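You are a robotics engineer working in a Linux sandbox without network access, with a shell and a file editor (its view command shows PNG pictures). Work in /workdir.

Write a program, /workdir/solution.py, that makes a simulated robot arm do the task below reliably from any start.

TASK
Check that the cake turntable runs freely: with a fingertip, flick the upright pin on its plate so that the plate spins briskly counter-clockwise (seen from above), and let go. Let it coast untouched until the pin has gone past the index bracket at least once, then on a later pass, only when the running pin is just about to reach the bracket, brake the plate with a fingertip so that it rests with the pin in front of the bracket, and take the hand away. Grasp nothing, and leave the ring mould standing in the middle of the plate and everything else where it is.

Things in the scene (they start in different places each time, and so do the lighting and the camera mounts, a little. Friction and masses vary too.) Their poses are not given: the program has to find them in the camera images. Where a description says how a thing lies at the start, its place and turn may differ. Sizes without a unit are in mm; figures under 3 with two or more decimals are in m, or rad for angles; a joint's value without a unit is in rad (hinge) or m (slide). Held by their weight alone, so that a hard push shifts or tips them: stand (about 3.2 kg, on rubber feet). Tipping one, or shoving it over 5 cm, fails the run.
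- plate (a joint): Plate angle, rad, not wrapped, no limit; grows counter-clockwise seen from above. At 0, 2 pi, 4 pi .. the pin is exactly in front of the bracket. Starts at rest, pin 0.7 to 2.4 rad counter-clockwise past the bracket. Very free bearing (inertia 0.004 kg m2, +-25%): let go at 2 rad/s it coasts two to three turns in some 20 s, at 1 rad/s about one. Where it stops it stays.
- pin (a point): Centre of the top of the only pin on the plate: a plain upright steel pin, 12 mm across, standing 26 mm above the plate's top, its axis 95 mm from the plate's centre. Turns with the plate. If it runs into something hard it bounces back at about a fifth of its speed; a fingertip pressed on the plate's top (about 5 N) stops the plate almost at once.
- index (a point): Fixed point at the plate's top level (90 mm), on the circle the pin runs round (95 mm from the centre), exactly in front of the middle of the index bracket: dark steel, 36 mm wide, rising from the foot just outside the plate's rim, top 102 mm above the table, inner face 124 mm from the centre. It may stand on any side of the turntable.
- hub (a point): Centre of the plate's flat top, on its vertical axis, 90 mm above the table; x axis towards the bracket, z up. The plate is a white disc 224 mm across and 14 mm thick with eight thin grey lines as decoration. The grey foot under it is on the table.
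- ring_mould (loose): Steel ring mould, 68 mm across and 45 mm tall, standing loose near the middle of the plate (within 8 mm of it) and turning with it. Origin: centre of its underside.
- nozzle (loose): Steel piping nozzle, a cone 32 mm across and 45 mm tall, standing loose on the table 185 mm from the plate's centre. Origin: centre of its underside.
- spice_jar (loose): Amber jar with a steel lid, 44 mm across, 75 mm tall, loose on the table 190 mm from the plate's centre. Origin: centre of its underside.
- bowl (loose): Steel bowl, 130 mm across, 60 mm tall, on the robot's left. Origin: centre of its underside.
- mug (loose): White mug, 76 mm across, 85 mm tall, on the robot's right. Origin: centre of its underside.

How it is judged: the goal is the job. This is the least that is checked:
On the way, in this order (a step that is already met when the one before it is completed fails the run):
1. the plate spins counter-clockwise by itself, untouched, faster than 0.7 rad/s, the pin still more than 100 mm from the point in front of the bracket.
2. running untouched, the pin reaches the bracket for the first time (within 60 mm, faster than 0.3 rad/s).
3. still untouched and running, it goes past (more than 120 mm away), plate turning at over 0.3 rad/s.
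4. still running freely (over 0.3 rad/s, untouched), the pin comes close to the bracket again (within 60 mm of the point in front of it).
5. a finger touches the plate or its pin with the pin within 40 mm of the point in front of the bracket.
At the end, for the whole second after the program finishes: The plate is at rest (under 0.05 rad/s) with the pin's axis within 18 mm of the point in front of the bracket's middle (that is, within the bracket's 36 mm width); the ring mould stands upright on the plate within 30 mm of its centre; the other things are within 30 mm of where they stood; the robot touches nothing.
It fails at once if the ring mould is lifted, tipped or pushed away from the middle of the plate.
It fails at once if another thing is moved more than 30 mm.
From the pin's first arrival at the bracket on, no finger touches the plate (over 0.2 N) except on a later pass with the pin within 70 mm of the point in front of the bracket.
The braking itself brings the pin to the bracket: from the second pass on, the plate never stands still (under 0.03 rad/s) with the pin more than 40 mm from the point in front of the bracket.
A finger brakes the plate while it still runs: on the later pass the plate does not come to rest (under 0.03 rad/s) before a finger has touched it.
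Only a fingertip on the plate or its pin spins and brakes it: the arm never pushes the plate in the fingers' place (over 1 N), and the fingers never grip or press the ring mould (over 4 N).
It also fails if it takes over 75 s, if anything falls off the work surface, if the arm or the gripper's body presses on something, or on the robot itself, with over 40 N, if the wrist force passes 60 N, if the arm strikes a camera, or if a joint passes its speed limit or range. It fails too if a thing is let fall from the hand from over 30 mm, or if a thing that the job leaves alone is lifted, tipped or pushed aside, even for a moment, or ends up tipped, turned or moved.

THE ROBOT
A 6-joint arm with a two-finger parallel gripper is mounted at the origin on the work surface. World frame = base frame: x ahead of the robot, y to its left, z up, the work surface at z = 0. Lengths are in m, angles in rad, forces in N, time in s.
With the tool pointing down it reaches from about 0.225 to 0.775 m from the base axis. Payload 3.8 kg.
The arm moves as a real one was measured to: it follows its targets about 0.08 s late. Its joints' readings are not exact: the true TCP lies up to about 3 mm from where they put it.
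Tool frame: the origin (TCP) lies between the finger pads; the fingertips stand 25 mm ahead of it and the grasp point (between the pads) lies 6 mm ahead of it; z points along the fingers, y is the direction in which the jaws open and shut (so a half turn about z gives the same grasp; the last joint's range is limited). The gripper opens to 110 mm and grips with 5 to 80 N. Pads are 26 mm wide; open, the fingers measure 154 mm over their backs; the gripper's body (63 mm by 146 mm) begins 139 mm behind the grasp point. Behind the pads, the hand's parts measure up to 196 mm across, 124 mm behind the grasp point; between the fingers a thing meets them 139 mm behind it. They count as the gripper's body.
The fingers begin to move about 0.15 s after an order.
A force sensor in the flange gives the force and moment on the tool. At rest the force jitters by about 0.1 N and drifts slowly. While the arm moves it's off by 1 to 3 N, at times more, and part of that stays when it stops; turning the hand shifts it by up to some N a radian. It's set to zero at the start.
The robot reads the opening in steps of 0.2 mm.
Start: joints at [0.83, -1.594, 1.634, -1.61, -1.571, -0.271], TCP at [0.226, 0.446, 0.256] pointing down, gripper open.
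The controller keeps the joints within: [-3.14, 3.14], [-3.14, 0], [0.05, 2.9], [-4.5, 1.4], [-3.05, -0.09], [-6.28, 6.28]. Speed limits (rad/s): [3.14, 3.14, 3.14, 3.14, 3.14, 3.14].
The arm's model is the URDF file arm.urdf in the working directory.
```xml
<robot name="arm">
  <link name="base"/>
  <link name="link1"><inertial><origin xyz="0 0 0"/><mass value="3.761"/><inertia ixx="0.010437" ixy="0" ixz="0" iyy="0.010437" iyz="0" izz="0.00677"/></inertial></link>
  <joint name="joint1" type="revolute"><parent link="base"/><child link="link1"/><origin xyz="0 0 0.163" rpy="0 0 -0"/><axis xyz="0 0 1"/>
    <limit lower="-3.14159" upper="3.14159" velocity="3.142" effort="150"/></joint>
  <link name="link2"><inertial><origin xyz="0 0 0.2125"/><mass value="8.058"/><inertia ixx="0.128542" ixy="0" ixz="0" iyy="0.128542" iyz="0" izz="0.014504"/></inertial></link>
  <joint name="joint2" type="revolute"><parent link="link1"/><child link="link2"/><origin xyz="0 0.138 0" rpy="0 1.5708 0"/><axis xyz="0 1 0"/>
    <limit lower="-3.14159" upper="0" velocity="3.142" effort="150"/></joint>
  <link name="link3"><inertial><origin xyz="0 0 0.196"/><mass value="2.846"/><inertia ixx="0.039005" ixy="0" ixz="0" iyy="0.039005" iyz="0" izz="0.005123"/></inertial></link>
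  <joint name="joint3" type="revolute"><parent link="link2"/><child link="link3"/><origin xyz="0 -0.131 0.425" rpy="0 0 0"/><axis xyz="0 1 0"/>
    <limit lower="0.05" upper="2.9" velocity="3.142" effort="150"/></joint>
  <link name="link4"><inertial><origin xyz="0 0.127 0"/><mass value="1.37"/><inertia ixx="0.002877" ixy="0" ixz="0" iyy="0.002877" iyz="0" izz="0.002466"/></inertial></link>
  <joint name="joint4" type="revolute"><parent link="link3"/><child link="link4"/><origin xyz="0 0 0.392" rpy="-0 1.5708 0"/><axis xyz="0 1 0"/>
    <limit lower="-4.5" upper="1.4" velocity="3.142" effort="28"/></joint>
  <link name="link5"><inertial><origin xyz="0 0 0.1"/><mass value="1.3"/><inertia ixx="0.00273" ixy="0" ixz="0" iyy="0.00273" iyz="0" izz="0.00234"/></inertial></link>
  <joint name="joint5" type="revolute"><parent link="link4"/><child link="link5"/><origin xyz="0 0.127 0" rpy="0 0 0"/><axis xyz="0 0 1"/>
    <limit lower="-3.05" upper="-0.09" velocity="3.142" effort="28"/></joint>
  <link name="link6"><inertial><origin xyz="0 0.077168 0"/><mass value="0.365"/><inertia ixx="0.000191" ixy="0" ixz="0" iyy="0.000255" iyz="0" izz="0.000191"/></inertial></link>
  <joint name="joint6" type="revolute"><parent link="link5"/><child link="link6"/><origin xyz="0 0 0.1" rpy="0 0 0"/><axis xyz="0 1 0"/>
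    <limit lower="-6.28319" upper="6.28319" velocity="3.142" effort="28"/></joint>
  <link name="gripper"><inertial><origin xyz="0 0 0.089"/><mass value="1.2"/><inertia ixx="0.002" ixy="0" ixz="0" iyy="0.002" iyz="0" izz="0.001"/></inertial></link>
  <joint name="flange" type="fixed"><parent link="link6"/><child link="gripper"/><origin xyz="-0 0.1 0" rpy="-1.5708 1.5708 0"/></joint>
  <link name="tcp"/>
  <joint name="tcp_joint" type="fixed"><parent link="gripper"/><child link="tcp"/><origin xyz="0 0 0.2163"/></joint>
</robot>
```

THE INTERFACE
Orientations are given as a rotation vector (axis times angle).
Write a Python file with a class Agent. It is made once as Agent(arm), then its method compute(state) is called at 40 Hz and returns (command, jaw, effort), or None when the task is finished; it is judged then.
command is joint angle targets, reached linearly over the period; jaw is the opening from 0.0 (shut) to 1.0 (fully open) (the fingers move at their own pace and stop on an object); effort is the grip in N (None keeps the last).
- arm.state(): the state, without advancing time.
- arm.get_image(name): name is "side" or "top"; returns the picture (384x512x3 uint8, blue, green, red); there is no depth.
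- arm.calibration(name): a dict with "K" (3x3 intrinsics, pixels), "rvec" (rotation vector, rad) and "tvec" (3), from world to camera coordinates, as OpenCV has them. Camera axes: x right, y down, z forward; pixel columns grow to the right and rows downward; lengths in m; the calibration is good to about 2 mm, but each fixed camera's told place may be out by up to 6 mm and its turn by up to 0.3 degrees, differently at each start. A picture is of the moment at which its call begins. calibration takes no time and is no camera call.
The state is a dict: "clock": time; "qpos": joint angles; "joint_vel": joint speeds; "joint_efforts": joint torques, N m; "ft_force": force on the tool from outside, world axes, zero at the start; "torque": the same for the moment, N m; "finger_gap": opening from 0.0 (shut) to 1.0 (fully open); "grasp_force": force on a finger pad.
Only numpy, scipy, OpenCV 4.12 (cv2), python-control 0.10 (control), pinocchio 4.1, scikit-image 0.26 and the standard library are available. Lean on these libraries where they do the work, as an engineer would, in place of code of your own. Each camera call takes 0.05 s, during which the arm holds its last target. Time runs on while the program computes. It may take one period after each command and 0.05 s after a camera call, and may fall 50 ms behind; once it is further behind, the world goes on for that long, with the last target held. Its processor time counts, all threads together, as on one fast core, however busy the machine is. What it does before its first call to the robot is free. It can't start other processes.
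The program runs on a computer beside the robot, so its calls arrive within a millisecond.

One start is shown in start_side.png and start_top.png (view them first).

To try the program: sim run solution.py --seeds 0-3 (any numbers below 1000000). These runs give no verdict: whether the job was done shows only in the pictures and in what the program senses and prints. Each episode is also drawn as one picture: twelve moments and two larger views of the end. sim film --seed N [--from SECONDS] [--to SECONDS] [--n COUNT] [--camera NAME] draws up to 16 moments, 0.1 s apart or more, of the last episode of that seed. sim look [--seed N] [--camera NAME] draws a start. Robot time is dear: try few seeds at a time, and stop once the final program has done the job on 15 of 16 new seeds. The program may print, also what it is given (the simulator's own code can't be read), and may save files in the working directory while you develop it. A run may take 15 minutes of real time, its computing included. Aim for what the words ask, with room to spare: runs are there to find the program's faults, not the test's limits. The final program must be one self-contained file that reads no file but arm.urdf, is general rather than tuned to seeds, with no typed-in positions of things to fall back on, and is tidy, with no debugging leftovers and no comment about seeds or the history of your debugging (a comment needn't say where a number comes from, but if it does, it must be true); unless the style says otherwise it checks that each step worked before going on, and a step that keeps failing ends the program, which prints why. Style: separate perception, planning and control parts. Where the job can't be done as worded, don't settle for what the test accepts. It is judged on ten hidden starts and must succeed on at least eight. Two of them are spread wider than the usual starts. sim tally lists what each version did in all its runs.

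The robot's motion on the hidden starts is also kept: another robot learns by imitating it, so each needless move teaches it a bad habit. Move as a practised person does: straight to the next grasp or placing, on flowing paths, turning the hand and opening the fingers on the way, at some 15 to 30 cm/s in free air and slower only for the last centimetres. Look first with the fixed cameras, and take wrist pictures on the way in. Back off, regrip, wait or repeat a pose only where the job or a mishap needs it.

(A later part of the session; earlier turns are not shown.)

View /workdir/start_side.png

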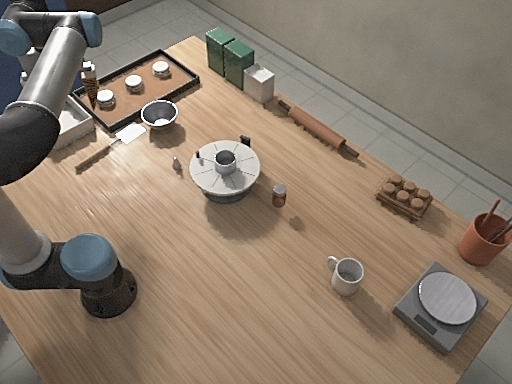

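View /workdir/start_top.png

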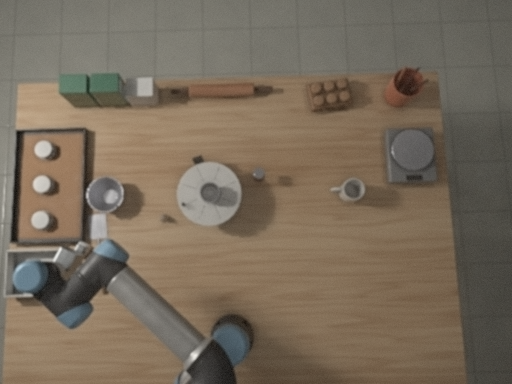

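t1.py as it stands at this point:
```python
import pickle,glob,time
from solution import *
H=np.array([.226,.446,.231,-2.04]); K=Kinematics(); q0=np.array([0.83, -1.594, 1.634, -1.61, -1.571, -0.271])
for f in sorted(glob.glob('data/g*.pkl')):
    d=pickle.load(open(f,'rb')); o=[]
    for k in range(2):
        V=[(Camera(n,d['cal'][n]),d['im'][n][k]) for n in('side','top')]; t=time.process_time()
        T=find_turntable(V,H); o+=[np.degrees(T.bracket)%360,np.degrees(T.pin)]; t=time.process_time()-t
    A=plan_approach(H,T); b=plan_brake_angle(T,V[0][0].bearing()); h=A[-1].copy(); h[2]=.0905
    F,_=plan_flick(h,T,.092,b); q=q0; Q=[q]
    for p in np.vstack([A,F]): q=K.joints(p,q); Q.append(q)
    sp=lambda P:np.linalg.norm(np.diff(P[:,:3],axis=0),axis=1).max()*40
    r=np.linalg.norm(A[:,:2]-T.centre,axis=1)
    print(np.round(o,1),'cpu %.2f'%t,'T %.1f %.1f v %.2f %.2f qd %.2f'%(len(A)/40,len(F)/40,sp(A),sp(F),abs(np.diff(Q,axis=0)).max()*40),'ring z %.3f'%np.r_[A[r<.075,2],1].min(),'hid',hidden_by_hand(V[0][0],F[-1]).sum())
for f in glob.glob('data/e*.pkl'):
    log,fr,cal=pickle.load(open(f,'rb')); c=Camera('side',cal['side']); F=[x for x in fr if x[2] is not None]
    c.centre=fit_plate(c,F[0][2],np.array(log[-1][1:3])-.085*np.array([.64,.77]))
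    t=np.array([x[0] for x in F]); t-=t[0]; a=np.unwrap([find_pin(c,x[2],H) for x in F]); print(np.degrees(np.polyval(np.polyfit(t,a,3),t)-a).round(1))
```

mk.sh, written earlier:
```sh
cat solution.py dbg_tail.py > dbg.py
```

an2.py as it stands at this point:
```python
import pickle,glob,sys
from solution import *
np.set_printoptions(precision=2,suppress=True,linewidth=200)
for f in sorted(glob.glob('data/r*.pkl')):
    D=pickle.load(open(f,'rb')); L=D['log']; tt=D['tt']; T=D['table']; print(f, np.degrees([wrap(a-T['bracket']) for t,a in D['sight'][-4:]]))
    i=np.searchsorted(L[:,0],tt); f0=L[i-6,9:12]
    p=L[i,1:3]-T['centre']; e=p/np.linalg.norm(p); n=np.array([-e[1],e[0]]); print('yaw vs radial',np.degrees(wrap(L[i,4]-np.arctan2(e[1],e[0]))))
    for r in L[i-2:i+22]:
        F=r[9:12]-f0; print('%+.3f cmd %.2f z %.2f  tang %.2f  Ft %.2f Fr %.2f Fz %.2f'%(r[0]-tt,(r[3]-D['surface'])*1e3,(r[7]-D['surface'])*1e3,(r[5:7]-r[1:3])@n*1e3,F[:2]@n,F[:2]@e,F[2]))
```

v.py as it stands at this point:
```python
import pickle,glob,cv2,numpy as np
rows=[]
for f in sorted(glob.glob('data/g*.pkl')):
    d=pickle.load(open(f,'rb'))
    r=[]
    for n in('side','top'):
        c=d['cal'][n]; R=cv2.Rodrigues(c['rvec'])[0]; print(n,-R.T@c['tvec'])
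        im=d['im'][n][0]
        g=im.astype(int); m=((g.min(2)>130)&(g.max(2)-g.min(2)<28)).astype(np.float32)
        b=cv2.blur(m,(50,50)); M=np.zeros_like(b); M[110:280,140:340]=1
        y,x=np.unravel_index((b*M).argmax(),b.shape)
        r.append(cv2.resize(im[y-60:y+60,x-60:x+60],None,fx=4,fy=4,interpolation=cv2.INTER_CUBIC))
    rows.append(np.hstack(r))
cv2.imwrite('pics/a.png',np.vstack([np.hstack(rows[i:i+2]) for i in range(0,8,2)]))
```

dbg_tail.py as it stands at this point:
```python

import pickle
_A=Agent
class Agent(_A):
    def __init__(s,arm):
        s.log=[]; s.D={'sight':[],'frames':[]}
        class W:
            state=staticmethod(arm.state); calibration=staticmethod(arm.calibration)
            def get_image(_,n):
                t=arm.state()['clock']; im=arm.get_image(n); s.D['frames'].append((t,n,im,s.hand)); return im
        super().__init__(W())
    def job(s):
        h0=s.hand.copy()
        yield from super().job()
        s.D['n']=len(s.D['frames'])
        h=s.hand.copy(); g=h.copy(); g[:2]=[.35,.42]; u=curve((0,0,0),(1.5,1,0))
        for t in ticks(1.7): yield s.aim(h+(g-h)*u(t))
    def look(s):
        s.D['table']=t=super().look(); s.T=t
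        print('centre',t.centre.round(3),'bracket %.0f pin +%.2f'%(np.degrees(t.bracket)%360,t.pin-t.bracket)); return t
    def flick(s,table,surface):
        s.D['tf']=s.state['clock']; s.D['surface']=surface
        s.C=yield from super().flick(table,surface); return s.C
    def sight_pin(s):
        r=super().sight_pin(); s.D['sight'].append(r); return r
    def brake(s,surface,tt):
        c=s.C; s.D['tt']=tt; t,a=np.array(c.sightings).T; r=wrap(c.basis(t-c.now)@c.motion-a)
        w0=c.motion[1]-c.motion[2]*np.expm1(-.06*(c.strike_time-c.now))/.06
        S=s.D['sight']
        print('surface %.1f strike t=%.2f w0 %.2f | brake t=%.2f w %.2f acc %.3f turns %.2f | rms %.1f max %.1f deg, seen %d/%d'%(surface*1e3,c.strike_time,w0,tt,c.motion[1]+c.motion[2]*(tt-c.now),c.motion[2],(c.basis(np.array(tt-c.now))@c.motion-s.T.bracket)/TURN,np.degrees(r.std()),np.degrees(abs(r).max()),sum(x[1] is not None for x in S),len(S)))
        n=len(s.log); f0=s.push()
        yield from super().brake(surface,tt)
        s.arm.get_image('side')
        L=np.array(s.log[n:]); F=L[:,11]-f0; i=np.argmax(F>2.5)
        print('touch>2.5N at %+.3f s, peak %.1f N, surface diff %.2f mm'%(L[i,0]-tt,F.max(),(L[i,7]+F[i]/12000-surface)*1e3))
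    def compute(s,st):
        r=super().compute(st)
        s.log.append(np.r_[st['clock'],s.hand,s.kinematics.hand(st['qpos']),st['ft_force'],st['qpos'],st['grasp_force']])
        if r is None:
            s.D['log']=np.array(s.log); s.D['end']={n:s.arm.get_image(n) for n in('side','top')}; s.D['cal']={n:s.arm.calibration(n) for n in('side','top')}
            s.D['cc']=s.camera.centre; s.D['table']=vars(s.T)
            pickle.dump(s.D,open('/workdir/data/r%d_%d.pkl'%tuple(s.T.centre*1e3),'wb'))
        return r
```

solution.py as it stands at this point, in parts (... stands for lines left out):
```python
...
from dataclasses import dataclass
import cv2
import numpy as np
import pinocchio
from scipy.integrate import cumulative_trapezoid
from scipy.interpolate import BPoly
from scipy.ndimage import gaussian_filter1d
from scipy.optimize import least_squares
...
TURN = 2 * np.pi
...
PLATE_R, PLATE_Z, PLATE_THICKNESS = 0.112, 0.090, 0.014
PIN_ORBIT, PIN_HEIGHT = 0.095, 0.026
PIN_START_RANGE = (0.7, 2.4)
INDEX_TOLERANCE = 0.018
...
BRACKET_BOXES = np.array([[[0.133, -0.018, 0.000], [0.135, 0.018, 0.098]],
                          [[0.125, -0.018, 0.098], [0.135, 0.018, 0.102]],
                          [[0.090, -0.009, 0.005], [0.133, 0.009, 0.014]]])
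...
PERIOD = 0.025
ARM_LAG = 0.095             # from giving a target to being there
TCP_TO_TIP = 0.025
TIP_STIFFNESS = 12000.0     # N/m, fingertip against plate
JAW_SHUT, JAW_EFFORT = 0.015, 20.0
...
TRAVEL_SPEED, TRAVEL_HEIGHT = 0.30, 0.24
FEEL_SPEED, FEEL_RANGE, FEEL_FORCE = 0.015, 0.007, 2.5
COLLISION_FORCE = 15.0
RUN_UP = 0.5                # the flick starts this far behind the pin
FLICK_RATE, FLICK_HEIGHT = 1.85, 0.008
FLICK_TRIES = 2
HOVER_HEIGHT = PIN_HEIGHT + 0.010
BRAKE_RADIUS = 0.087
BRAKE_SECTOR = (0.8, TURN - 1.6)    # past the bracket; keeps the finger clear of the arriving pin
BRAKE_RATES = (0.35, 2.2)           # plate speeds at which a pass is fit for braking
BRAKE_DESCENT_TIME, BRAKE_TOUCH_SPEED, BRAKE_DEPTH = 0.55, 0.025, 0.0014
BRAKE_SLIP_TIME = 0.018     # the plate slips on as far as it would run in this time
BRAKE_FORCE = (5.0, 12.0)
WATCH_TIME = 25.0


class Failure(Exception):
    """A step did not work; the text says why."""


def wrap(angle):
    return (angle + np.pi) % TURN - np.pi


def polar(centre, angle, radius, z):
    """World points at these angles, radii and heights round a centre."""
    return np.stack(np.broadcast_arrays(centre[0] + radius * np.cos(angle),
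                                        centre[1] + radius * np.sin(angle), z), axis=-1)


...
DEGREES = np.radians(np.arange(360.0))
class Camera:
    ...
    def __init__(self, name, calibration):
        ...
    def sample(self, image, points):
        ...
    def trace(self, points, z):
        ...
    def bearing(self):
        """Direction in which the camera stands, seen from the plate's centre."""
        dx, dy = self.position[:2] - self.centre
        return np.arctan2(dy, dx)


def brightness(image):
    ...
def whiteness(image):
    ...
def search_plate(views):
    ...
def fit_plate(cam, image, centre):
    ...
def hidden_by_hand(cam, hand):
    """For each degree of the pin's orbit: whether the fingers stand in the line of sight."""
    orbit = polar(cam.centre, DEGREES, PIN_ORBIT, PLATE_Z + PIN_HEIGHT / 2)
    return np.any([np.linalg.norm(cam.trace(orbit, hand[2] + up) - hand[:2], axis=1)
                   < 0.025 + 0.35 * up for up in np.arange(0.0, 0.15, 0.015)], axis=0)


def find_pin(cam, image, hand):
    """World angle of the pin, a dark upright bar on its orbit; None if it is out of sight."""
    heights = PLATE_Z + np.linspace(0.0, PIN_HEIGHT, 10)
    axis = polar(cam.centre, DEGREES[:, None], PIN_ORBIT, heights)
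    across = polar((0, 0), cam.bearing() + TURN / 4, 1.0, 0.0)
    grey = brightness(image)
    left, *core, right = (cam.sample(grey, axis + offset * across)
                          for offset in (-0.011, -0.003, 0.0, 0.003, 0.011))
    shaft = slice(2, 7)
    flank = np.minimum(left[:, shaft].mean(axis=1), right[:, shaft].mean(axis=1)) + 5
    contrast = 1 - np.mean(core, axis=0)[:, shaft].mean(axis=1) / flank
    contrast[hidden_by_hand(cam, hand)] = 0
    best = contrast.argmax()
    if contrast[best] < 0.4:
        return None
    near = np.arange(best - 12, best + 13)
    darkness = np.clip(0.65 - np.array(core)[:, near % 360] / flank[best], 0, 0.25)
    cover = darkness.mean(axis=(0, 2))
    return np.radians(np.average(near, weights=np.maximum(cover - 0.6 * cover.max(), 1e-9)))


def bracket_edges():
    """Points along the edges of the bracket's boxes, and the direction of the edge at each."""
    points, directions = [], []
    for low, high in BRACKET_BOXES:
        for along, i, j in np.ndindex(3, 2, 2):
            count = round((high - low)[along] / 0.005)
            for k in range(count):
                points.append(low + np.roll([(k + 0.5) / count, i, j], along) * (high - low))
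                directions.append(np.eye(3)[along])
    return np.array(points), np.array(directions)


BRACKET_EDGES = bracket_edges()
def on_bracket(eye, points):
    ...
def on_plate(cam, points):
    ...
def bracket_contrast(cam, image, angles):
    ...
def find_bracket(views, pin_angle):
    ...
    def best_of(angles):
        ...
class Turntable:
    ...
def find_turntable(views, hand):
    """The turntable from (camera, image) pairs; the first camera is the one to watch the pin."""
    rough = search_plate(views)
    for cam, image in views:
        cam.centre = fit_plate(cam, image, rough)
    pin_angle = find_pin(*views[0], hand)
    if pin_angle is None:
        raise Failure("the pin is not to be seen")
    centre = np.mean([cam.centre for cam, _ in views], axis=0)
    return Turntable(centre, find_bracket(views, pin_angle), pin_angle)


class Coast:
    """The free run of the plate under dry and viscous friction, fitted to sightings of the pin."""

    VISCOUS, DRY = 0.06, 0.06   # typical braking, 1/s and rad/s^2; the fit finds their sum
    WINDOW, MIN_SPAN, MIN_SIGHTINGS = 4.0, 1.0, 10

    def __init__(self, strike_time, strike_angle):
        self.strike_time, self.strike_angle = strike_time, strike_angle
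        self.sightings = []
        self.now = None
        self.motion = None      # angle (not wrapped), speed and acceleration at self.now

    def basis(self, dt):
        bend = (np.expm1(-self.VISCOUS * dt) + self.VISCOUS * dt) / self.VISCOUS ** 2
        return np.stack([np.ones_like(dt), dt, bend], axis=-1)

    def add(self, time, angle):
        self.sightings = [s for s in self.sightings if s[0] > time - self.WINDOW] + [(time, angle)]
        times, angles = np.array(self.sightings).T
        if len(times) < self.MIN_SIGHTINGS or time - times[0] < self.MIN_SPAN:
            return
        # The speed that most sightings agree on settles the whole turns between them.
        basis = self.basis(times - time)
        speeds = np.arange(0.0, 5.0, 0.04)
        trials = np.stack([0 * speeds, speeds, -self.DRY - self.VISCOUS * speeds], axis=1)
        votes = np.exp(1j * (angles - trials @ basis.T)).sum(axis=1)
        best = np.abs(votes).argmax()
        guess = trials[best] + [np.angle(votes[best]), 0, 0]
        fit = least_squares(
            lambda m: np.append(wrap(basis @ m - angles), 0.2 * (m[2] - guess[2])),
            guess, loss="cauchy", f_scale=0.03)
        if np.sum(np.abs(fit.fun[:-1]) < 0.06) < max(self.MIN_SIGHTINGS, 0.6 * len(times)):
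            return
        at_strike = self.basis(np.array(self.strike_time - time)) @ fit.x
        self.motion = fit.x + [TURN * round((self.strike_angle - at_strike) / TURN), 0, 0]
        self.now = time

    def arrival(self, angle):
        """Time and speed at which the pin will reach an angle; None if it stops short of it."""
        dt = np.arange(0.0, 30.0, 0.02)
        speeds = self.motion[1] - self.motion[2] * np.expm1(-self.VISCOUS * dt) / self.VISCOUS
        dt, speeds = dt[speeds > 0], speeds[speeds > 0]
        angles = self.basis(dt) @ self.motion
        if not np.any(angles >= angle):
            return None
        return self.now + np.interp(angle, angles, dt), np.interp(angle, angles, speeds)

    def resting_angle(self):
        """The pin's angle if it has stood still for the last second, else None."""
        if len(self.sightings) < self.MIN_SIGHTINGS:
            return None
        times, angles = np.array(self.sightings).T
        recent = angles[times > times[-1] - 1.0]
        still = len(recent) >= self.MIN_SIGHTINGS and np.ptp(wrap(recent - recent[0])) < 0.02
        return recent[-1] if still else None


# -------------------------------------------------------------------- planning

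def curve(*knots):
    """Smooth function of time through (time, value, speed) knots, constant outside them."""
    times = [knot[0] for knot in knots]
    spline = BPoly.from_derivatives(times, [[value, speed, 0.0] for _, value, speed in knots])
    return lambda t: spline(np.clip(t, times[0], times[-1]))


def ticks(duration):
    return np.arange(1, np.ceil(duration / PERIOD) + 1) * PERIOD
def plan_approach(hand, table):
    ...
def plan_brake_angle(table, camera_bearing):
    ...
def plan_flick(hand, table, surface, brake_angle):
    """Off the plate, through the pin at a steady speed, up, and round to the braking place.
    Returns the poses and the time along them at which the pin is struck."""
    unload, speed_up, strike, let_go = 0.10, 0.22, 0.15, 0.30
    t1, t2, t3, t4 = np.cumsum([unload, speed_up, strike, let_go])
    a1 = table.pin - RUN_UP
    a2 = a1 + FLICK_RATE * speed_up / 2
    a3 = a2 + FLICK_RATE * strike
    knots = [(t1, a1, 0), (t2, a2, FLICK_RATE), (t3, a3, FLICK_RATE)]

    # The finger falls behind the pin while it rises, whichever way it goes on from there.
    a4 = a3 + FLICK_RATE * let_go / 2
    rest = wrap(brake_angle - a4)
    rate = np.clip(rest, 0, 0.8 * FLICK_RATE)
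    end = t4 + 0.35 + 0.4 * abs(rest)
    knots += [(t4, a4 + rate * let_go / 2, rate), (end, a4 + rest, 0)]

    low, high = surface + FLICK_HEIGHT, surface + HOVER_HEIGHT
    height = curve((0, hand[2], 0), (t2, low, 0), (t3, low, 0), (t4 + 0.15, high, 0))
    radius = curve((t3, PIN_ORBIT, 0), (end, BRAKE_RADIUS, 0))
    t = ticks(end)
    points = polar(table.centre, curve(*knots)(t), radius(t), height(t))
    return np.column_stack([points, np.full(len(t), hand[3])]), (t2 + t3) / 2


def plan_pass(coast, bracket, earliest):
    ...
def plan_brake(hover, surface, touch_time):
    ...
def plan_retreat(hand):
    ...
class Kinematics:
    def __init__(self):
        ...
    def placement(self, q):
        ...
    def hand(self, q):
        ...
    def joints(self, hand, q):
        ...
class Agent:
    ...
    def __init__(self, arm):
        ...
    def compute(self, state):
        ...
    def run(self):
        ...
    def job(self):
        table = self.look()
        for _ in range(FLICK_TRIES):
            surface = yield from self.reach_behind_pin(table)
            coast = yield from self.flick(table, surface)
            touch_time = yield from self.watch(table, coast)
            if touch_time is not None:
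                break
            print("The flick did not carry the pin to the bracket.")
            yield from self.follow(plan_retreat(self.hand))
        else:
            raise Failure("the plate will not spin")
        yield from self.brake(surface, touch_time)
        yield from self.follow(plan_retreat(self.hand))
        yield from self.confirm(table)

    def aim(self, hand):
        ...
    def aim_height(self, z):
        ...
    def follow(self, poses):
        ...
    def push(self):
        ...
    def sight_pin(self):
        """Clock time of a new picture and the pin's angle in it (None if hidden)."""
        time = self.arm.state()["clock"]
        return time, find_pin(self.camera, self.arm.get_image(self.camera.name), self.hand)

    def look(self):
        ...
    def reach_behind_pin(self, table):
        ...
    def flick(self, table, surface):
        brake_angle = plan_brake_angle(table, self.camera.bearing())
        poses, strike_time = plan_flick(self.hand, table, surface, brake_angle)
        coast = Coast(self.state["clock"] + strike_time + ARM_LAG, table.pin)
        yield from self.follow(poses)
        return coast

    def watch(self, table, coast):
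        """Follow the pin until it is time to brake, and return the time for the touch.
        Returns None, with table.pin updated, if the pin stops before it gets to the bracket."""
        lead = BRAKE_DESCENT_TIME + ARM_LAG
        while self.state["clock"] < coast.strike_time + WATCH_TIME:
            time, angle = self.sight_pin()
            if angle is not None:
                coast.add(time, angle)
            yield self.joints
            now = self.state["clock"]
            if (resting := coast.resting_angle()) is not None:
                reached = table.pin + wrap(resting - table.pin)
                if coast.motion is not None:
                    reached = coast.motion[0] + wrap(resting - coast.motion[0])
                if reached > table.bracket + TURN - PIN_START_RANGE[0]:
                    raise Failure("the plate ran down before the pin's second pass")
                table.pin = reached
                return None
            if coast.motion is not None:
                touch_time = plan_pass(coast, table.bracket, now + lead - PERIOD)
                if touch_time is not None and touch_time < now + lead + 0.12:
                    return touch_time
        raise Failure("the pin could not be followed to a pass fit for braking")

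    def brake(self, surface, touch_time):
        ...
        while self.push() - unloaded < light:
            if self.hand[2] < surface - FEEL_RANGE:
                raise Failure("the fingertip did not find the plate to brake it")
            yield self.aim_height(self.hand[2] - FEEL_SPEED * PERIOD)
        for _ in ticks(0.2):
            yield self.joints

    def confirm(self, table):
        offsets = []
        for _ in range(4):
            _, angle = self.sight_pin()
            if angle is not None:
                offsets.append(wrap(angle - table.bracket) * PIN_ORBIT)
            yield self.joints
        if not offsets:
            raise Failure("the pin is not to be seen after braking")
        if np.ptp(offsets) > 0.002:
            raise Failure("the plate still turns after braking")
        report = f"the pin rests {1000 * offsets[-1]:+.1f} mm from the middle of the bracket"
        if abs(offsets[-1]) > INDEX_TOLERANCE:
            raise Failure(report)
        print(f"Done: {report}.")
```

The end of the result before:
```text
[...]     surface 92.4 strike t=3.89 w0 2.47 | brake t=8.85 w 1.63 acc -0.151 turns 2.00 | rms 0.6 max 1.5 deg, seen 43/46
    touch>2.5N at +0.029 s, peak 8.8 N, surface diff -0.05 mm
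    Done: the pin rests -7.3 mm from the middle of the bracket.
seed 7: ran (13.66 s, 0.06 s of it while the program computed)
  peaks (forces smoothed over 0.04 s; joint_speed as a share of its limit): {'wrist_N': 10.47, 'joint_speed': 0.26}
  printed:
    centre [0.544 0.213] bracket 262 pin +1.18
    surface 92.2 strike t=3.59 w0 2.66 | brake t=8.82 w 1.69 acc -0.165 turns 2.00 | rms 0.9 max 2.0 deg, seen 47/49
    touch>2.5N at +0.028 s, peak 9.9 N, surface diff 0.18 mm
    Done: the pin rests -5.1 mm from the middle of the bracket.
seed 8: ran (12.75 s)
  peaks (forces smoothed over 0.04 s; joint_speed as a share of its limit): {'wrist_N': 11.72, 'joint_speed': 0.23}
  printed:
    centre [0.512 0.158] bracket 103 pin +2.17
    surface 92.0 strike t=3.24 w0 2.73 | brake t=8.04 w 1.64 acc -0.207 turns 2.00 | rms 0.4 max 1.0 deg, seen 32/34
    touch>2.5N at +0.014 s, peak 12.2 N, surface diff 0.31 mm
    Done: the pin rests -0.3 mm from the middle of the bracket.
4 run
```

```bash
cd /workdir; python3 - <<'E'
s=open('solution.py').read()
a=s.index('def find_pin('); b=s.index('def bracket_edges')
s=s[:a]+'''def find_pin(cam, image, hand):
    """Place (x, y) of the pin, a dark upright bar on its orbit; None if it is out of sight."""
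    grey = brightness(image)
    along, across = polar((0, 0), cam.bearing() + np.array([0, TURN / 4]), 1.0, 0.0)

    def darkness(points):
        """How much darker each point is than the darker of its two flanks."""
        left, core, right = (cam.sample(grey, points + d * across) for d in (-0.012, 0.0, 0.012))
        return 1 - core / (np.minimum(left, right) + 5)

    shaft = polar(cam.centre, DEGREES[:, None], PIN_ORBIT, PLATE_Z + np.linspace(0.005, 0.017, 5))
    contrast = np.mean([darkness(shaft + d * across) for d in (-0.002, 0.002)], axis=(0, 2))
    contrast[hidden_by_hand(cam, hand)] = 0
    if contrast.max() < 0.4:
        return None
    middle = polar(cam.centre, DEGREES[contrast.argmax()], PIN_ORBIT, PLATE_Z + PIN_HEIGHT / 2)
    patch = (middle + np.linspace(-0.024, 0.024, 49)[:, None, None] * along
             + np.linspace(-0.009, 0.009, 19)[:, None] * across)
    weights = np.clip(darkness(patch) - 0.3, 1e-9, 0.2)
    return np.average(patch.reshape(-1, 3), axis=0, weights=weights.ravel())[:2]


'''+s[b:]
open('p2.py','w').write(s)
E
cat > an4.py <<'E'
import pickle,glob,sys
from p2 import *
np.set_printoptions(precision=1,suppress=True,linewidth=250)
rows=[]
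for f in sorted(glob.glob('data/r*.pkl')):
    D=pickle.load(open(f,'rb')); c=Camera('side',D['cal']['side']); c.centre=D['cc']; br=D['table']['bracket']
    S=[(t,find_pin(c,im,h),im) for t,n,im,h in D['frames'][2:]]; S=[s for s in S if s[1] is not None]
    R=[s for s in S if s[0]<D['tt']]; t=np.array([s[0] for s in R]); P=np.array([s[1] for s in R])
    fit=least_squares(lambda x:np.linalg.norm(P-x,axis=1)-.095,c.centre,loss='cauchy',f_scale=.001); o=fit.x
    ang=lambda p,o:np.arctan2(*(p-o).T[::-1])
    a=np.unwrap(ang(P,o)); B=Coast(0,0).basis(t-t[-1]); x=np.linalg.lstsq(B,a)[0]
    print(f,'off',(o-c.centre)*1e3,'acc %.3f'%x[2],'pred at touch %.1f'%(95*wrap(Coast(0,0).basis(np.array(D['tt']-t[-1]))@x-br)),'after',np.array([95*wrap(ang(s[1],o)-br) for s in S[len(R):]]))
    print('  rad',fit.fun*1e3,'\n  tan',(a-B@x)*95)
    def crop(c,im,A):
        g=np.arange(-.05,.05,.0003); e=polar((0,0),A,1,0); n=polar((0,0),A+TURN/4,1,0)
        W=polar(c.centre,A,.11,.1)-g[:,None,None]*e-g[None,:,None]*n
        v=np.dstack([c.sample(np.ascontiguousarray(im[...,k]),W) for k in range(3)]); v[:,len(g)//2]=(0,255,0); return v
    ct=Camera('top',D['cal']['top']); ct.centre=fit_plate(ct,D['frames'][1][2],c.centre)
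    rows.append(np.vstack([crop(c,D['end']['side'],br),crop(ct,D['end']['top'],br)]))
cv2.imwrite('pics/a.png',np.hstack(rows))
E
python3 an4.py
```

View /workdir/pics/a.png

```text
data/r445_89.pkl off [-3.2 -4.7] acc -0.166 pred at touch -13.2 after [-11.5 -12.4 -12.5 -12.5 -12.5 -12.3 -13.4]
  rad [-1.1  1.4  0.1 -0.3  0.1  0.1  0.  -0.6 -0.1 -1.3 -0.6  2.2  5.3  3.4  1.3 -2.4 -1.3 -3.2 -0.2  0.1 -0.2 -0.  -0.2 -0.3 -0.4  1.5 -1.7 -2.3 -1.6 -1.5 -2.5 -0.2 -3.5 -2.2 -2.   1.7  1.6  0.3 -0.1 -0.3  0.3  0.3 -0.  -0.1 -0.8 -1.1 -1.3 -0.9] 
  tan [ 0.6 -1.   1.1  2.1  0.7  0.2 -1.9 -2.1 -0.6 -1.7 -0.2  1.5  1.   0.4  0.1  0.8  0.7  1.9 -1.3 -0.7 -0.3 -0.6 -0.3 -2.7 -0.7  1.8 -1.3 -1.6  0.   0.5  0.6  0.5  1.6  0.9  1.1 -0.8 -2.   0.7  1.8  2.3  0.8  0.7 -1.4 -0.6 -0.8 -1.2 -1.   0.2]
data/r511_158.pkl off [ 0.6 -0.1] acc -0.163 pred at touch 5.1 after [ 5.9 -1.5 -0.7 -0.6 -0.6  1.1]
  rad [-2.  -0.5 -5.9  1.8  0.2 -0.6 -0.5 -0.3 -0.2 -0.1  0.  -1.  -0.   0.2 -0.9  0.1 -1.   0.7  0.7  0.1 -0.4 -0.3 -0.8 -0.1  0.   0.4 -0.6 -0.9 -0.1 -0.6 -0.1] 
  tan [ 0.3 -2.7  5.6 -3.  -1.3  0.6 -0.3 -0.4  0.4 -0.1  0.3 -0.4  0.3  0.4  0.   0.1  0.3 -0.3 -0.1 -0.2  0.4 -0.1  1.9  0.5 -0.2 -1.  -2.  -0.6 -0.1  0.1  1.3]
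data/r544_213.pkl off [ 0.4 -1.8] acc -0.177 pred at touch -4.6 after [-4.6 -6.7 -6.7 -6.7 -6.7 -6.7]
  rad [-1.3  0.1  0.5 -0.3  0.2  0.3  0.2  0.2  0.1 -0.3  0.3 -0.4 -0.2  0.1 -0.3 -0.5 -0.   0.1 -0.5 -1.  -0.5  0.3  1.3  0.7  0.3  0.1  0.6  0.1  0.   0.2 -2.5 -2.5 -6.6 -3.1 -0.9  0.1 -1.1  0.2 -0.1  0.1  0.5  0.4  0.2  0.2] 
  tan [ 1.1  0.2 -0.3  2.4  0.3 -0.4 -0.4 -0.6 -0.3 -0.7 -0.2 -0.4 -0.7 -0.6 -0.5 -0.5 -1.  -1.  -0.5  0.4 -0.2  0.8 -1.1  0.4  1.4  0.1  0.8 -0.1 -0.3 -0.2 -0.3  0.7  2.8  1.7  0.1 -1.   1.6 -0.5  0.5  0.  -1.1 -1.3 -0.3 -0.8]
data/r613_-33.pkl off [ 1.1 -0.2] acc -0.169 pred at touch -7.7 after [-5.7 -6.1 -6.1 -6.1 -6.1 -6.1]
  rad [ 0.5 -0.5 -0.2  0.1  0.2  0.4 -0.3  0.2  0.4 -0.2 -0.1 -0.1  0.1  0.5 -0.1  0.4  0.1  0.1  0.3  0.8 -0.8  3.3 -2.  -0.3  0.6  0.5  0.4  0.2 -0.6  0.1  0.2  0.3 -0.3  0.1 -0.  -0.   0.3  0.4  0.1  0.  -0.2 -0.2  0.2] 
  tan [-0.2 -0.2 -0.1 -0.   0.  -0.1  0.2  0.3 -0.3  0.1  0.1 -0.2  0.6  0.8 -0.7  0.3  0.2  0.  -0.2 -0.1 -0.8  0.6  0.2  0.  -0.4 -0.5 -0.3 -0.2  0.4  0.4  0.1 -0.5 -0.4 -0.1  0.   0.2  0.3  0.2  0.2 -0.1 -0.  -0.1 -0. ]
```

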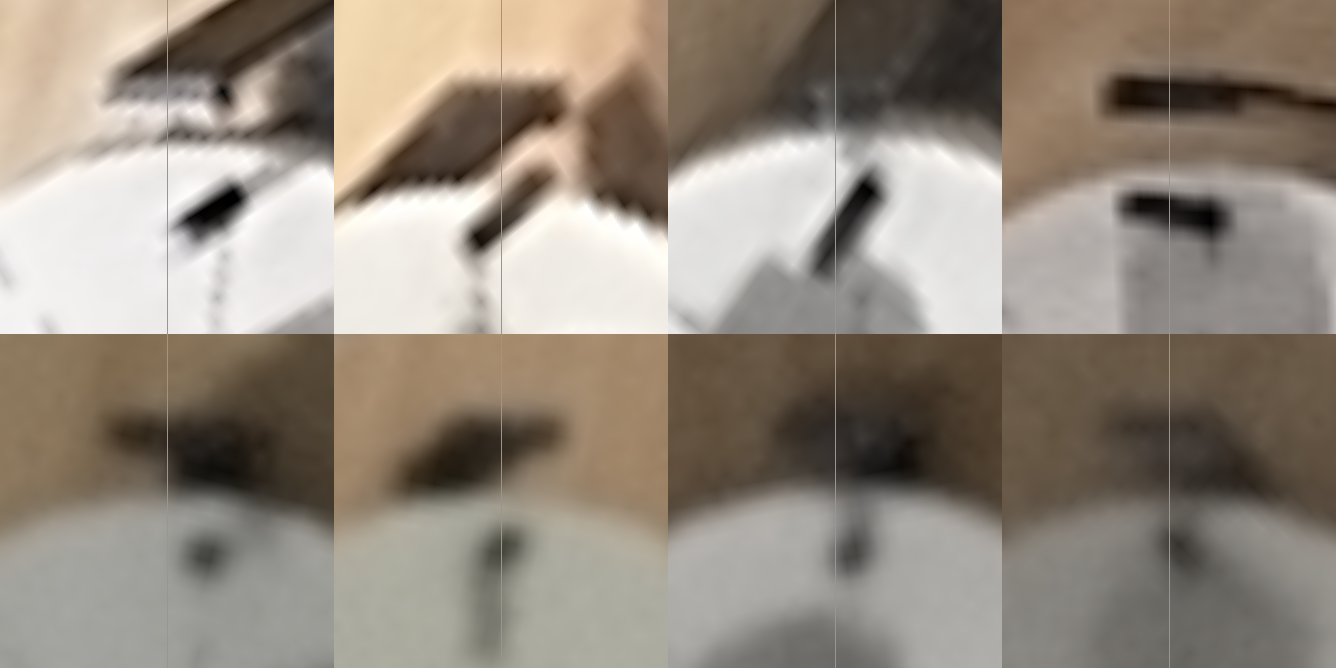

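```bash
cd /workdir; python3 - <<'E'
s=open('p2.py').read()
a=s.index('class Coast:'); b=s.index('    def arrival(')
s=s[:a]+'''class Coast:
    """The free run of the plate under dry and viscous friction, fitted to sightings of the pin."""

    VISCOUS, DRY = 0.06, 0.06   # typical braking, 1/s and rad/s^2; the fit finds their joint effect
    WINDOW, MIN_SPAN, MIN_SIGHTINGS = 5.0, 1.2, 10

    def __init__(self, centre, strike_time, strike_angle):
        self.centre = centre    # of the orbit as the camera sees it; refined by the fit
        self.strike_time, self.strike_angle = strike_time, strike_angle
        self.sightings = np.empty((0, 3))   # time, x, y
        self.now = None
        self.motion = None      # angle (not wrapped), speed and acceleration at self.now

    def basis(self, dt):
        """What angle, speed and acceleration each add to the angle dt later."""
        bend = (np.expm1(-self.VISCOUS * dt) + self.VISCOUS * dt) / self.VISCOUS ** 2
        return np.stack([np.ones_like(dt), dt, bend], axis=-1)

    def add(self, time, place):
        recent = self.sightings[:, 0] > time - self.WINDOW
        self.sightings = np.vstack([self.sightings[recent], [time, *place]])
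        times, places = self.sightings[:, 0], self.sightings[:, 1:]
        if len(times) < self.MIN_SIGHTINGS or time - times[0] < self.MIN_SPAN:
            return
        basis, angles = self.basis(times - time), angle_of(places, self.centre)
        guess = self.vote(basis, angles)
        misses = np.column_stack([wrap(angles - basis @ guess),
                                  np.linalg.norm(places - self.centre, axis=1) / PIN_ORBIT - 1])
        correction, errors = self.refine(basis, angles, misses)
        if np.sum(errors < 0.06) < max(self.MIN_SIGHTINGS, 0.6 * len(times)):
            return
        motion = guess + correction[:3]
        at_strike = self.basis(self.strike_time - time) @ motion
        motion[0] += TURN * round((self.strike_angle - at_strike) / TURN)
        self.now, self.motion = time, motion
        self.centre = self.centre + correction[3:] * PIN_ORBIT

    def vote(self, basis, angles):
        """The run under typical friction that most sightings agree with, whole turns aside."""
        speeds = np.arange(0.0, 5.0, 0.04)
        trials = np.stack([0 * speeds, speeds, -self.DRY - self.VISCOUS * speeds], axis=1)
        votes = np.exp(1j * (angles - trials @ basis.T)).sum(axis=1)
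        best = np.abs(votes).argmax()
        return trials[best] + [np.angle(votes[best]), 0, 0]

    @staticmethod
    def refine(basis, angles, misses):
        """Corrections to the motion and the orbit's centre from the tangential and radial misses
        (in orbit radii), with stray sightings weighted down. Also returns the misses left."""
        cos, sin = np.cos(angles), np.sin(angles)
        design = np.stack([np.column_stack([basis, -sin, cos]),
                           np.column_stack([0 * basis, cos, sin])], axis=1)
        damping = np.diag([0, 0, 0.1, 0.1, 0.1]) ** 2
        errors = np.linalg.norm(misses, axis=1)
        for scale in (0.2, 0.1, 0.05, 0.025, 0.015, 0.015):
            weighted = design / (1 + (errors / scale) ** 2)[:, None, None]
            correction = np.linalg.solve(np.einsum("nki,nkj->ij", weighted, design) + damping,
                                         np.einsum("nki,nk->i", weighted, misses))
            errors = np.linalg.norm(design @ correction - misses, axis=1)
        return correction, errors

'''+s[b:]
a=s.index('    def resting_angle('); b=s.index('# ----',a)
s=s[:a]+'''    def resting_angle(self, now):
        """The pin's angle (not wrapped) if it has stood still for the last second, else None."""
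        places = self.sightings[self.sightings[:, 0] > now - 1.2, 1:]
        if len(places) < self.MIN_SIGHTINGS or np.ptp(places, axis=0).max() > 0.002:
            return None
        nearby = self.strike_angle if self.motion is None else self.motion[0]
        return nearby + wrap(angle_of(places[-1], self.centre) - nearby)


'''+s[b:]
s=s.replace("stood still for the last second","lately stood still")
s=s.replace('''def polar(''','''def angle_of(points, centre):
    return np.arctan2(points[..., 1] - centre[1], points[..., 0] - centre[0])


def polar(''',1)
s=s.replace('''        dx, dy = self.position[:2] - self.centre
        return np.arctan2(dy, dx)
''','''        return angle_of(self.position, self.centre)
''')
s=s.replace('''    pin_angle = find_pin(*views[0], hand)
    if pin_angle is None:
        raise Failure("the pin is not to be seen")
''','''    cam, image = views[0]
    place = find_pin(cam, image, hand)
    if place is None:
        raise Failure("the pin is not to be seen")
    pin_angle = angle_of(place, cam.centre)
''')
s=s.replace("BRAKE_SLIP_TIME = 0.018","BRAKE_SLIP_TIME = 0.005")
s=s.replace("and the pin's angle in it","and the pin's place in it")
s=s.replace('Coast(self.state["clock"]','Coast(self.camera.centre, self.state["clock"]')
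s=s.replace('''            time, angle = self.sight_pin()
            if angle is not None:
                coast.add(time, angle)
''','''            time, place = self.sight_pin()
            if place is not None:
                coast.add(time, place)
''')
a=s.index('            if (resting :='); b=s.index('            if coast.motion is not None:\n                touch_time')
s=s[:a]+'''            if (resting := coast.resting_angle(now)) is not None:
                if resting > table.bracket + TURN - PIN_START_RANGE[0]:
                    raise Failure("the plate ran down before it could be braked on a later pass")
                table.pin = resting
                return None
'''+s[b:]
s=s.replace("self.confirm(table)","self.confirm(table, coast)").replace("def confirm(self, table):","def confirm(self, table, coast):")
s=s.replace('''            _, angle = self.sight_pin()
            if angle is not None:
                offsets.append(wrap(angle - table.bracket) * PIN_ORBIT)''','''            _, place = self.sight_pin()
            if place is not None:
                offsets.append(wrap(angle_of(place, coast.centre) - table.bracket) * PIN_ORBIT)''')
s=s.replace("np.ptp(offsets) > 0.002","np.ptp(offsets) > 0.003")
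open('solution.py','w').write(s)
d=open('dbg_tail.py').read()
d=d.replace("t,a=np.array(c.sightings).T;","t=c.sightings[:,0]; a=angle_of(c.sightings[:,1:],c.centre);").replace("        s.arm.get_image('side')\n","")
open('dbg_tail.py','w').write(d)
E
cat > an5.py <<'E'
import pickle,glob,sys,time
from solution import *
np.set_printoptions(precision=1,suppress=True,linewidth=250)
for f in sorted(glob.glob('data/r*.pkl')):
    D=pickle.load(open(f,'rb')); c=Camera('side',D['cal']['side']); c.centre=D['cc']; br=D['table']['bracket']
    C=Coast(c.centre,D['tf']+.5,D['table']['pin']); o=[]; cpu=0
    for t,n,im,h in D['frames'][2:]:
        t0=time.process_time(); p=find_pin(c,im,h)
        if p is None or t>D['tt']: continue
        C.add(t,p)
        if C.motion is not None: plan_pass(C,br,t); o.append(95*(C.basis(D['tt']-C.now)@C.motion-br-2*TURN))
        cpu=max(cpu,time.process_time()-t0)
    print(np.array(o[::-2][::-1]),'actual %.1f'%(95*wrap(angle_of(p,C.centre)-br)),'cpu %.3f'%cpu)
E
python3 an5.py; python3 t1.py 2>&1| head -30 | cut -c1-100
```

```text
[ 27.4  -9.9 -10.8 -18.9 -10.4 -18.9 -13.6 -13.8 -14.6 -15.8 -16.5 -12.6 -13.8 -15.6 -16.  -15. ] actual -12.7 cpu 0.007
[ 159.2 -130.9  159.3 -130.8] cpu 0.18 T 2.6 1.9 v 0.30 0.22 qd 0.72 ring z 1.000 hid 25
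[29.  77.7 29.  77.7] cpu 0.19 T 3.0 1.2 v 0.30 0.18 qd 0.74 ring z 1.000 hid 28
[189.1 -52.3 189.2 -52.2] cpu 0.24 T 2.9 1.4 v 0.30 0.18 qd 0.83 ring z 0.202 hid 20
[215.1 -46.4 215.1 -46.4] cpu 0.24 T 3.5 1.3 v 0.30 0.18 qd 0.74 ring z 0.195 hid 29
[212.6 -49.4 212.  -49.5] cpu 0.17 T 3.1 1.4 v 0.30 0.18 qd 0.73 ring z 0.202 hid 27
[283.1 -34.5 283.1 -34.5] cpu 0.16 T 2.7 1.3 v 0.30 0.18 qd 0.73 ring z 0.203 hid 29
[315.2  91.  315.2  91. ] cpu 0.17 T 2.9 1.3 v 0.30 0.18 qd 0.89 ring z 1.000 hid 31
[262.4 -28.3 262.4 -28.2] cpu 0.16 T 2.6 1.3 v 0.30 0.18 qd 0.81 ring z 0.209 hid 23
[ 103.3 -132.3  103.3 -132.3] cpu 0.16 T 2.2 2.0 v 0.30 0.22 qd 0.75 ring z 1.000 hid 22
[  98.8 -149.4   98.8 -149.5] cpu 0.17 T 2.6 2.1 v 0.30 0.23 qd 0.71 ring z 1.000 hid 19
[222.3 -33.4 222.2 -33.5] cpu 0.20 T 2.9 1.3 v 0.30 0.18 qd 0.72 ring z 0.202 hid 17
[ 7.4 88.2  7.3 88.1] cpu 0.23 T 2.8 1.2 v 0.30 0.18 qd 0.87 ring z 1.000 hid 28
[ 54.2 139.   54.2 139. ] cpu 0.23 T 2.5 1.5 v 0.30 0.22 qd 0.93 ring z 1.000 hid 32
[214.6 -44.  216.7 -44.2] cpu 0.21 T 2.9 1.4 v 0.30 0.18 qd 0.81 ring z 0.203 hid 14
[311.7  -8.2 311.6  -8.3] cpu 0.19 T 3.4 1.3 v 0.30 0.18 qd 0.72 ring z 0.201 hid 28
[  76.1 -164.1   76.1 -164.1] cpu 0.17 T 3.2 2.1 v 0.30 0.23 qd 0.77 ring z 1.000 hid 34
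[ 2.4 97.5  1.7 97.4] cpu 0.23 T 2.3 1.2 v 0.30 0.18 qd 1.24 ring z 1.000 hid 20
[298.2  67.1 298.2  67.1] cpu 0.23 T 3.2 1.1 v 0.30 0.18 qd 0.70 ring z 1.000 hid 29
[ 194.9 -120.4  194.9 -120.4] cpu 0.21 T 2.1 1.9 v 0.30 0.21 qd 0.73 ring z 1.000 hid 23
[276.7 -32.4 276.1 -32.3] cpu 0.20 T 2.9 1.3 v 0.30 0.18 qd 0.70 ring z 0.202 hid 22
[ 33.1 151.2  33.1 151.2] cpu 0.20 T 2.5 1.6 v 0.30 0.25 qd 0.74 ring z 1.000 hid 31
[350.1  97.2 349.6  97.3] cpu 0.22 T 2.8 1.3 v 0.30 0.18 qd 0.97 ring z 1.000 hid 22
[296.4  43.5 296.4  43.5] cpu 0.22 T 2.9 1.3 v 0.30 0.18 qd 0.72 ring z 1.000 hid 26
[272.4   9.8 272.5   9.9] cpu 0.23 T 3.0 1.3 v 0.30 0.18 qd 0.71 ring z 0.206 hid 20
[ 53.4 139.9  53.3 139.9] cpu 0.22 T 2.0 1.5 v 0.30 0.21 qd 1.43 ring z 1.000 hid 28
[ 159.9 -150.8  159.9 -150.8] cpu 0.22 T 3.0 2.0 v 0.30 0.23 qd 0.74 ring z 1.000 hid 21
[325.2  72.9 324.7  73. ] cpu 0.20 T 3.0 1.1 v 0.30 0.18 qd 0.75 ring z 1.000 hid 32
[ 72.3 143.4  72.4 143.4] cpu 0.21 T 2.8 2.4 v 0.30 0.33 qd 1.03 ring z 1.000 hid 32
[  47.2 -179.3   47.2 -179.3] cpu 0.21 T 2.9 1.9 v 0.30 0.28 qd 0.74 ring z 1.000 hid 34
[290.7  27.5 290.6  27.4] cpu 0.16 T 3.0 1.3 v 0.30 0.18 qd 0.61 ring z 0.207 hid 17
Traceback (most recent call last):
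  File "/workdir/an5.py", line 13, in <module>
    print(np.array(o[::-2][::-1]),'actual %.1f'%(95*wrap(angle_of(p,C.centre)-br)),'cpu %.3f'%cpu)
                                                         ~~~~~~~~^^^^^^^^^^^^
  File "/workdir/solution.py", line 64, in angle_of
    return np.arctan2(points[..., 1] - centre[1], points[..., 0] - centre[0])
                      ~~~~~~^^^^^^^^
TypeError: 'NoneType' object is not subscriptable
```

```bash
cd /workdir; sed -i "s/D\['frames'\]\[2:\]/D['frames'][2:-2]/" an5.py; python3 an5.py; sed -i 's/np.diag(\[0, 0, 0.1, 0.1, 0.1\])/np.diag([0, 0, 0.4, 0.2, 0.2])/' solution.py; python3 an5.py
```

```text
[ 27.4  -9.9 -10.8 -18.9 -10.4 -18.9 -13.6 -13.8 -14.6 -15.8 -16.5 -12.6 -13.8 -15.6 -16.  -15. ] actual -11.8 cpu 0.008
[-1.9 -1.3  0.3  2.8  2.7 -1.1  1.   3.8] actual -0.6 cpu 0.008
[-5.4  0.6  7.   6.5  7.7  2.7 -2.  -1.8 -0.4 -3.3 -3.2 -3.2 -4.8 -5. ] actual -6.5 cpu 0.008
[ -7.3 -10.8 -14.9 -12.2 -11.  -10.3  -8.5  -7.2  -8.4  -8.   -7.4  -7.3  -7.5  -7.7] actual -6.1 cpu 0.008
[ -7.3 -16.9 -15.7 -18.6 -13.8 -18.1 -13.7 -14.  -14.5 -15.4 -16.2 -12.7 -13.8 -15.5 -15.9 -14.9] actual -11.8 cpu 0.008
[2.3 1.5 2.1 3.4 3.1 0.5 1.8 3.8] actual -0.6 cpu 0.009
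[-4.2 -0.8  3.3  3.   4.8  1.8 -2.  -1.8 -0.5 -3.2 -3.1 -3.2 -4.7 -5. ] actual -6.5 cpu 0.009
[-4.3 -6.3 -9.6 -8.4 -9.2 -9.3 -8.  -6.9 -8.1 -7.9 -7.3 -7.2 -7.5 -7.6] actual -6.1 cpu 0.009
```

```bash
cd /workdir; sed -i 's/np.diag(\[0, 0, 0.4, 0.2, 0.2\])/np.diag([0, 0, 0.3, 0.2, 0.2])/; s/MIN_SIGHTINGS = 5.0, 1.2, 10/MIN_SIGHTINGS = 5.0, 1.7, 10/; s/= 0.10, 0.22, 0.15, 0.30/= 0.10, 0.22, 0.17, 0.30/' solution.py; mv data/r*.pkl old/; sh mk.sh; sim run dbg.py --seeds 10-17 | grep -v drawn; sed -i "s/D\['frames'\]\[2:\]/D['frames'][2:-2]/; s/from p2/from solution/; s/Coast(0,0)/Coast(0,0,0)/g; /print('  rad'/d" an4.py; python3 an4.py
```

View /workdir/pics/a.png

```text
seed 10: ran (13.97 s)
  peaks (forces smoothed over 0.04 s; joint_speed as a share of its limit): {'wrist_N': 8.94, 'joint_speed': 0.46}
  printed:
    centre [ 0.528 -0.129] bracket 235 pin +1.57
    surface 92.3 strike t=4.42 w0 2.64 | brake t=9.25 w 1.90 acc -0.138 turns 2.00 | rms 0.2 max 0.4 deg, seen 41/44
    touch>2.5N at +0.027 s, peak 8.7 N, surface diff -0.06 mm
    Done: the pin rests +2.2 mm from the middle of the bracket.
seed 11: ran (13.9 s)
  peaks (forces smoothed over 0.04 s; joint_speed as a share of its limit): {'wrist_N': 11.4, 'joint_speed': 0.41}
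  printed:
    centre [ 0.547 -0.062] bracket 194 pin +0.93
    surface 92.0 strike t=4.02 w0 2.79 | brake t=9.18 w 1.77 acc -0.178 turns 2.00 | rms 0.5 max 1.4 deg, seen 38/41
    touch>2.5N at -0.002 s, peak 11.8 N, surface diff 0.34 mm
    Done: the pin rests +0.3 mm from the middle of the bracket.
seed 12: ran (13.56 s, 0.11 s of it while the program computed)
  peaks (forces smoothed over 0.04 s; joint_speed as a share of its limit): {'wrist_N': 9.36, 'joint_speed': 0.3}
  printed:
    centre [0.621 0.109] bracket 246 pin +1.23
    surface 92.4 strike t=4.01 w0 2.75 | brake t=8.78 w 2.00 acc -0.143 turns 2.00 | rms 0.6 max 1.5 deg, seen 41/43
    touch>2.5N at +0.026 s, peak 9.6 N, surface diff 0.19 mm
    Done: the pin rests -0.7 mm from the middle of the bracket.
seed 13: ran (13.6 s)
  peaks (forces smoothed over 0.04 s; joint_speed as a share of its limit): {'wrist_N': 9.14, 'joint_speed': 0.34}
  printed:
    centre [0.625 0.22 ] bracket 274 pin +0.78
    surface 92.4 strike t=3.75 w0 2.72 | brake t=8.86 w 1.90 acc -0.143 turns 2.00 | rms 1.0 max 2.8 deg, seen 46/47
    touch>2.5N at +0.011 s, peak 9.6 N, surface diff 0.21 mm
    Done: the pin rests -3.6 mm from the middle of the bracket.
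seed 14: ran (13.4 s)
  peaks (forces smoothed over 0.04 s; joint_speed as a share of its limit): {'wrist_N': 10.96, 'joint_speed': 0.47}
  printed:
    centre [ 0.604 -0.149] bracket 129 pin +1.79
    surface 92.1 strike t=4.27 w0 2.84 | brake t=8.67 w 2.09 acc -0.156 turns 2.00 | rms 0.6 max 1.0 deg, seen 28/31
    touch>2.5N at +0.004 s, peak 11.8 N, surface diff 0.50 mm
    Done: the pin rests +1.8 mm from the middle of the bracket.
seed 15: ran (12.97 s)
  peaks (forces smoothed over 0.04 s; joint_speed as a share of its limit): {'wrist_N': 10.38, 'joint_speed': 0.39}
  printed:
    centre [0.618 0.158] bracket 199 pin +1.61
    surface 92.2 strike t=3.77 w0 2.82 | brake t=8.24 w 2.12 acc -0.142 turns 2.00 | rms 0.7 max 2.0 deg, seen 34/36
    touch>2.5N at +0.011 s, peak 11.3 N, surface diff 0.38 mm
    Done: the pin rests -2.4 mm from the middle of the bracket.
seed 16: ran (13.62 s)
  peaks (forces smoothed over 0.04 s; joint_speed as a share of its limit): {'wrist_N': 8.17, 'joint_speed': 0.35}
  printed:
    centre [ 0.465 -0.051] bracket 306 pin +1.77
    surface 92.2 strike t=3.88 w0 2.64 | brake t=8.90 w 1.68 acc -0.171 turns 2.00 | rms 0.8 max 2.1 deg, seen 43/46
    touch>2.5N at +0.023 s, peak 8.6 N, surface diff -0.17 mm
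    Done: the pin rests +7.3 mm from the middle of the bracket.
seed 17: ran (14.02 s)
  peaks (forces smoothed over 0.04 s; joint_speed as a share of its limit): {'wrist_N': 7.34, 'joint_speed': 0.31}
  printed:
    centre [ 0.528 -0.004] bracket 313 pin +1.07
    surface 92.4 strike t=4.00 w0 2.61 | brake t=9.30 w 1.71 acc -0.151 turns 2.00 | rms 0.2 max 0.4 deg, seen 48/50
    touch>2.5N at +0.020 s, peak 8.8 N, surface diff -0.15 mm
    Done: the pin rests +2.4 mm from the middle of the bracket.
8 run
data/r464_-51.pkl off [-3.4 -3.9] acc -0.170 pred at touch -1.3 after [7.7 7.7 7.7 7.6]
data/r527_-4.pkl off [0.9 0. ] acc -0.151 pred at touch -0.8 after [2.4 2.4 2.4 2.4]
data/r528_-129.pkl off [ 1.  -0.6] acc -0.137 pred at touch -0.6 after [2.1 2.1 2.1 2.1]
data/r546_-61.pkl off [-0.5 -2.2] acc -0.180 pred at touch -1.0 after [0.3 0.2 0.2 0.1]
data/r603_-148.pkl off [-0.6 -1.8] acc -0.146 pred at touch 1.0 after [1.5 1.6 1.6 1.6]
data/r618_158.pkl off [-3.3 -4.8] acc -0.138 pred at touch 0.2 after [-1.9 -2.4 -2.8 -2.8]
data/r621_108.pkl off [-3.9 -3.8] acc -0.136 pred at touch 0.9 after [-0.9 -1.  -1.  -1. ]
data/r625_219.pkl off [-2.2 -4.6] acc -0.140 pred at touch -0.4 after [-3.7 -3.7 -3.7 -3.8]
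```

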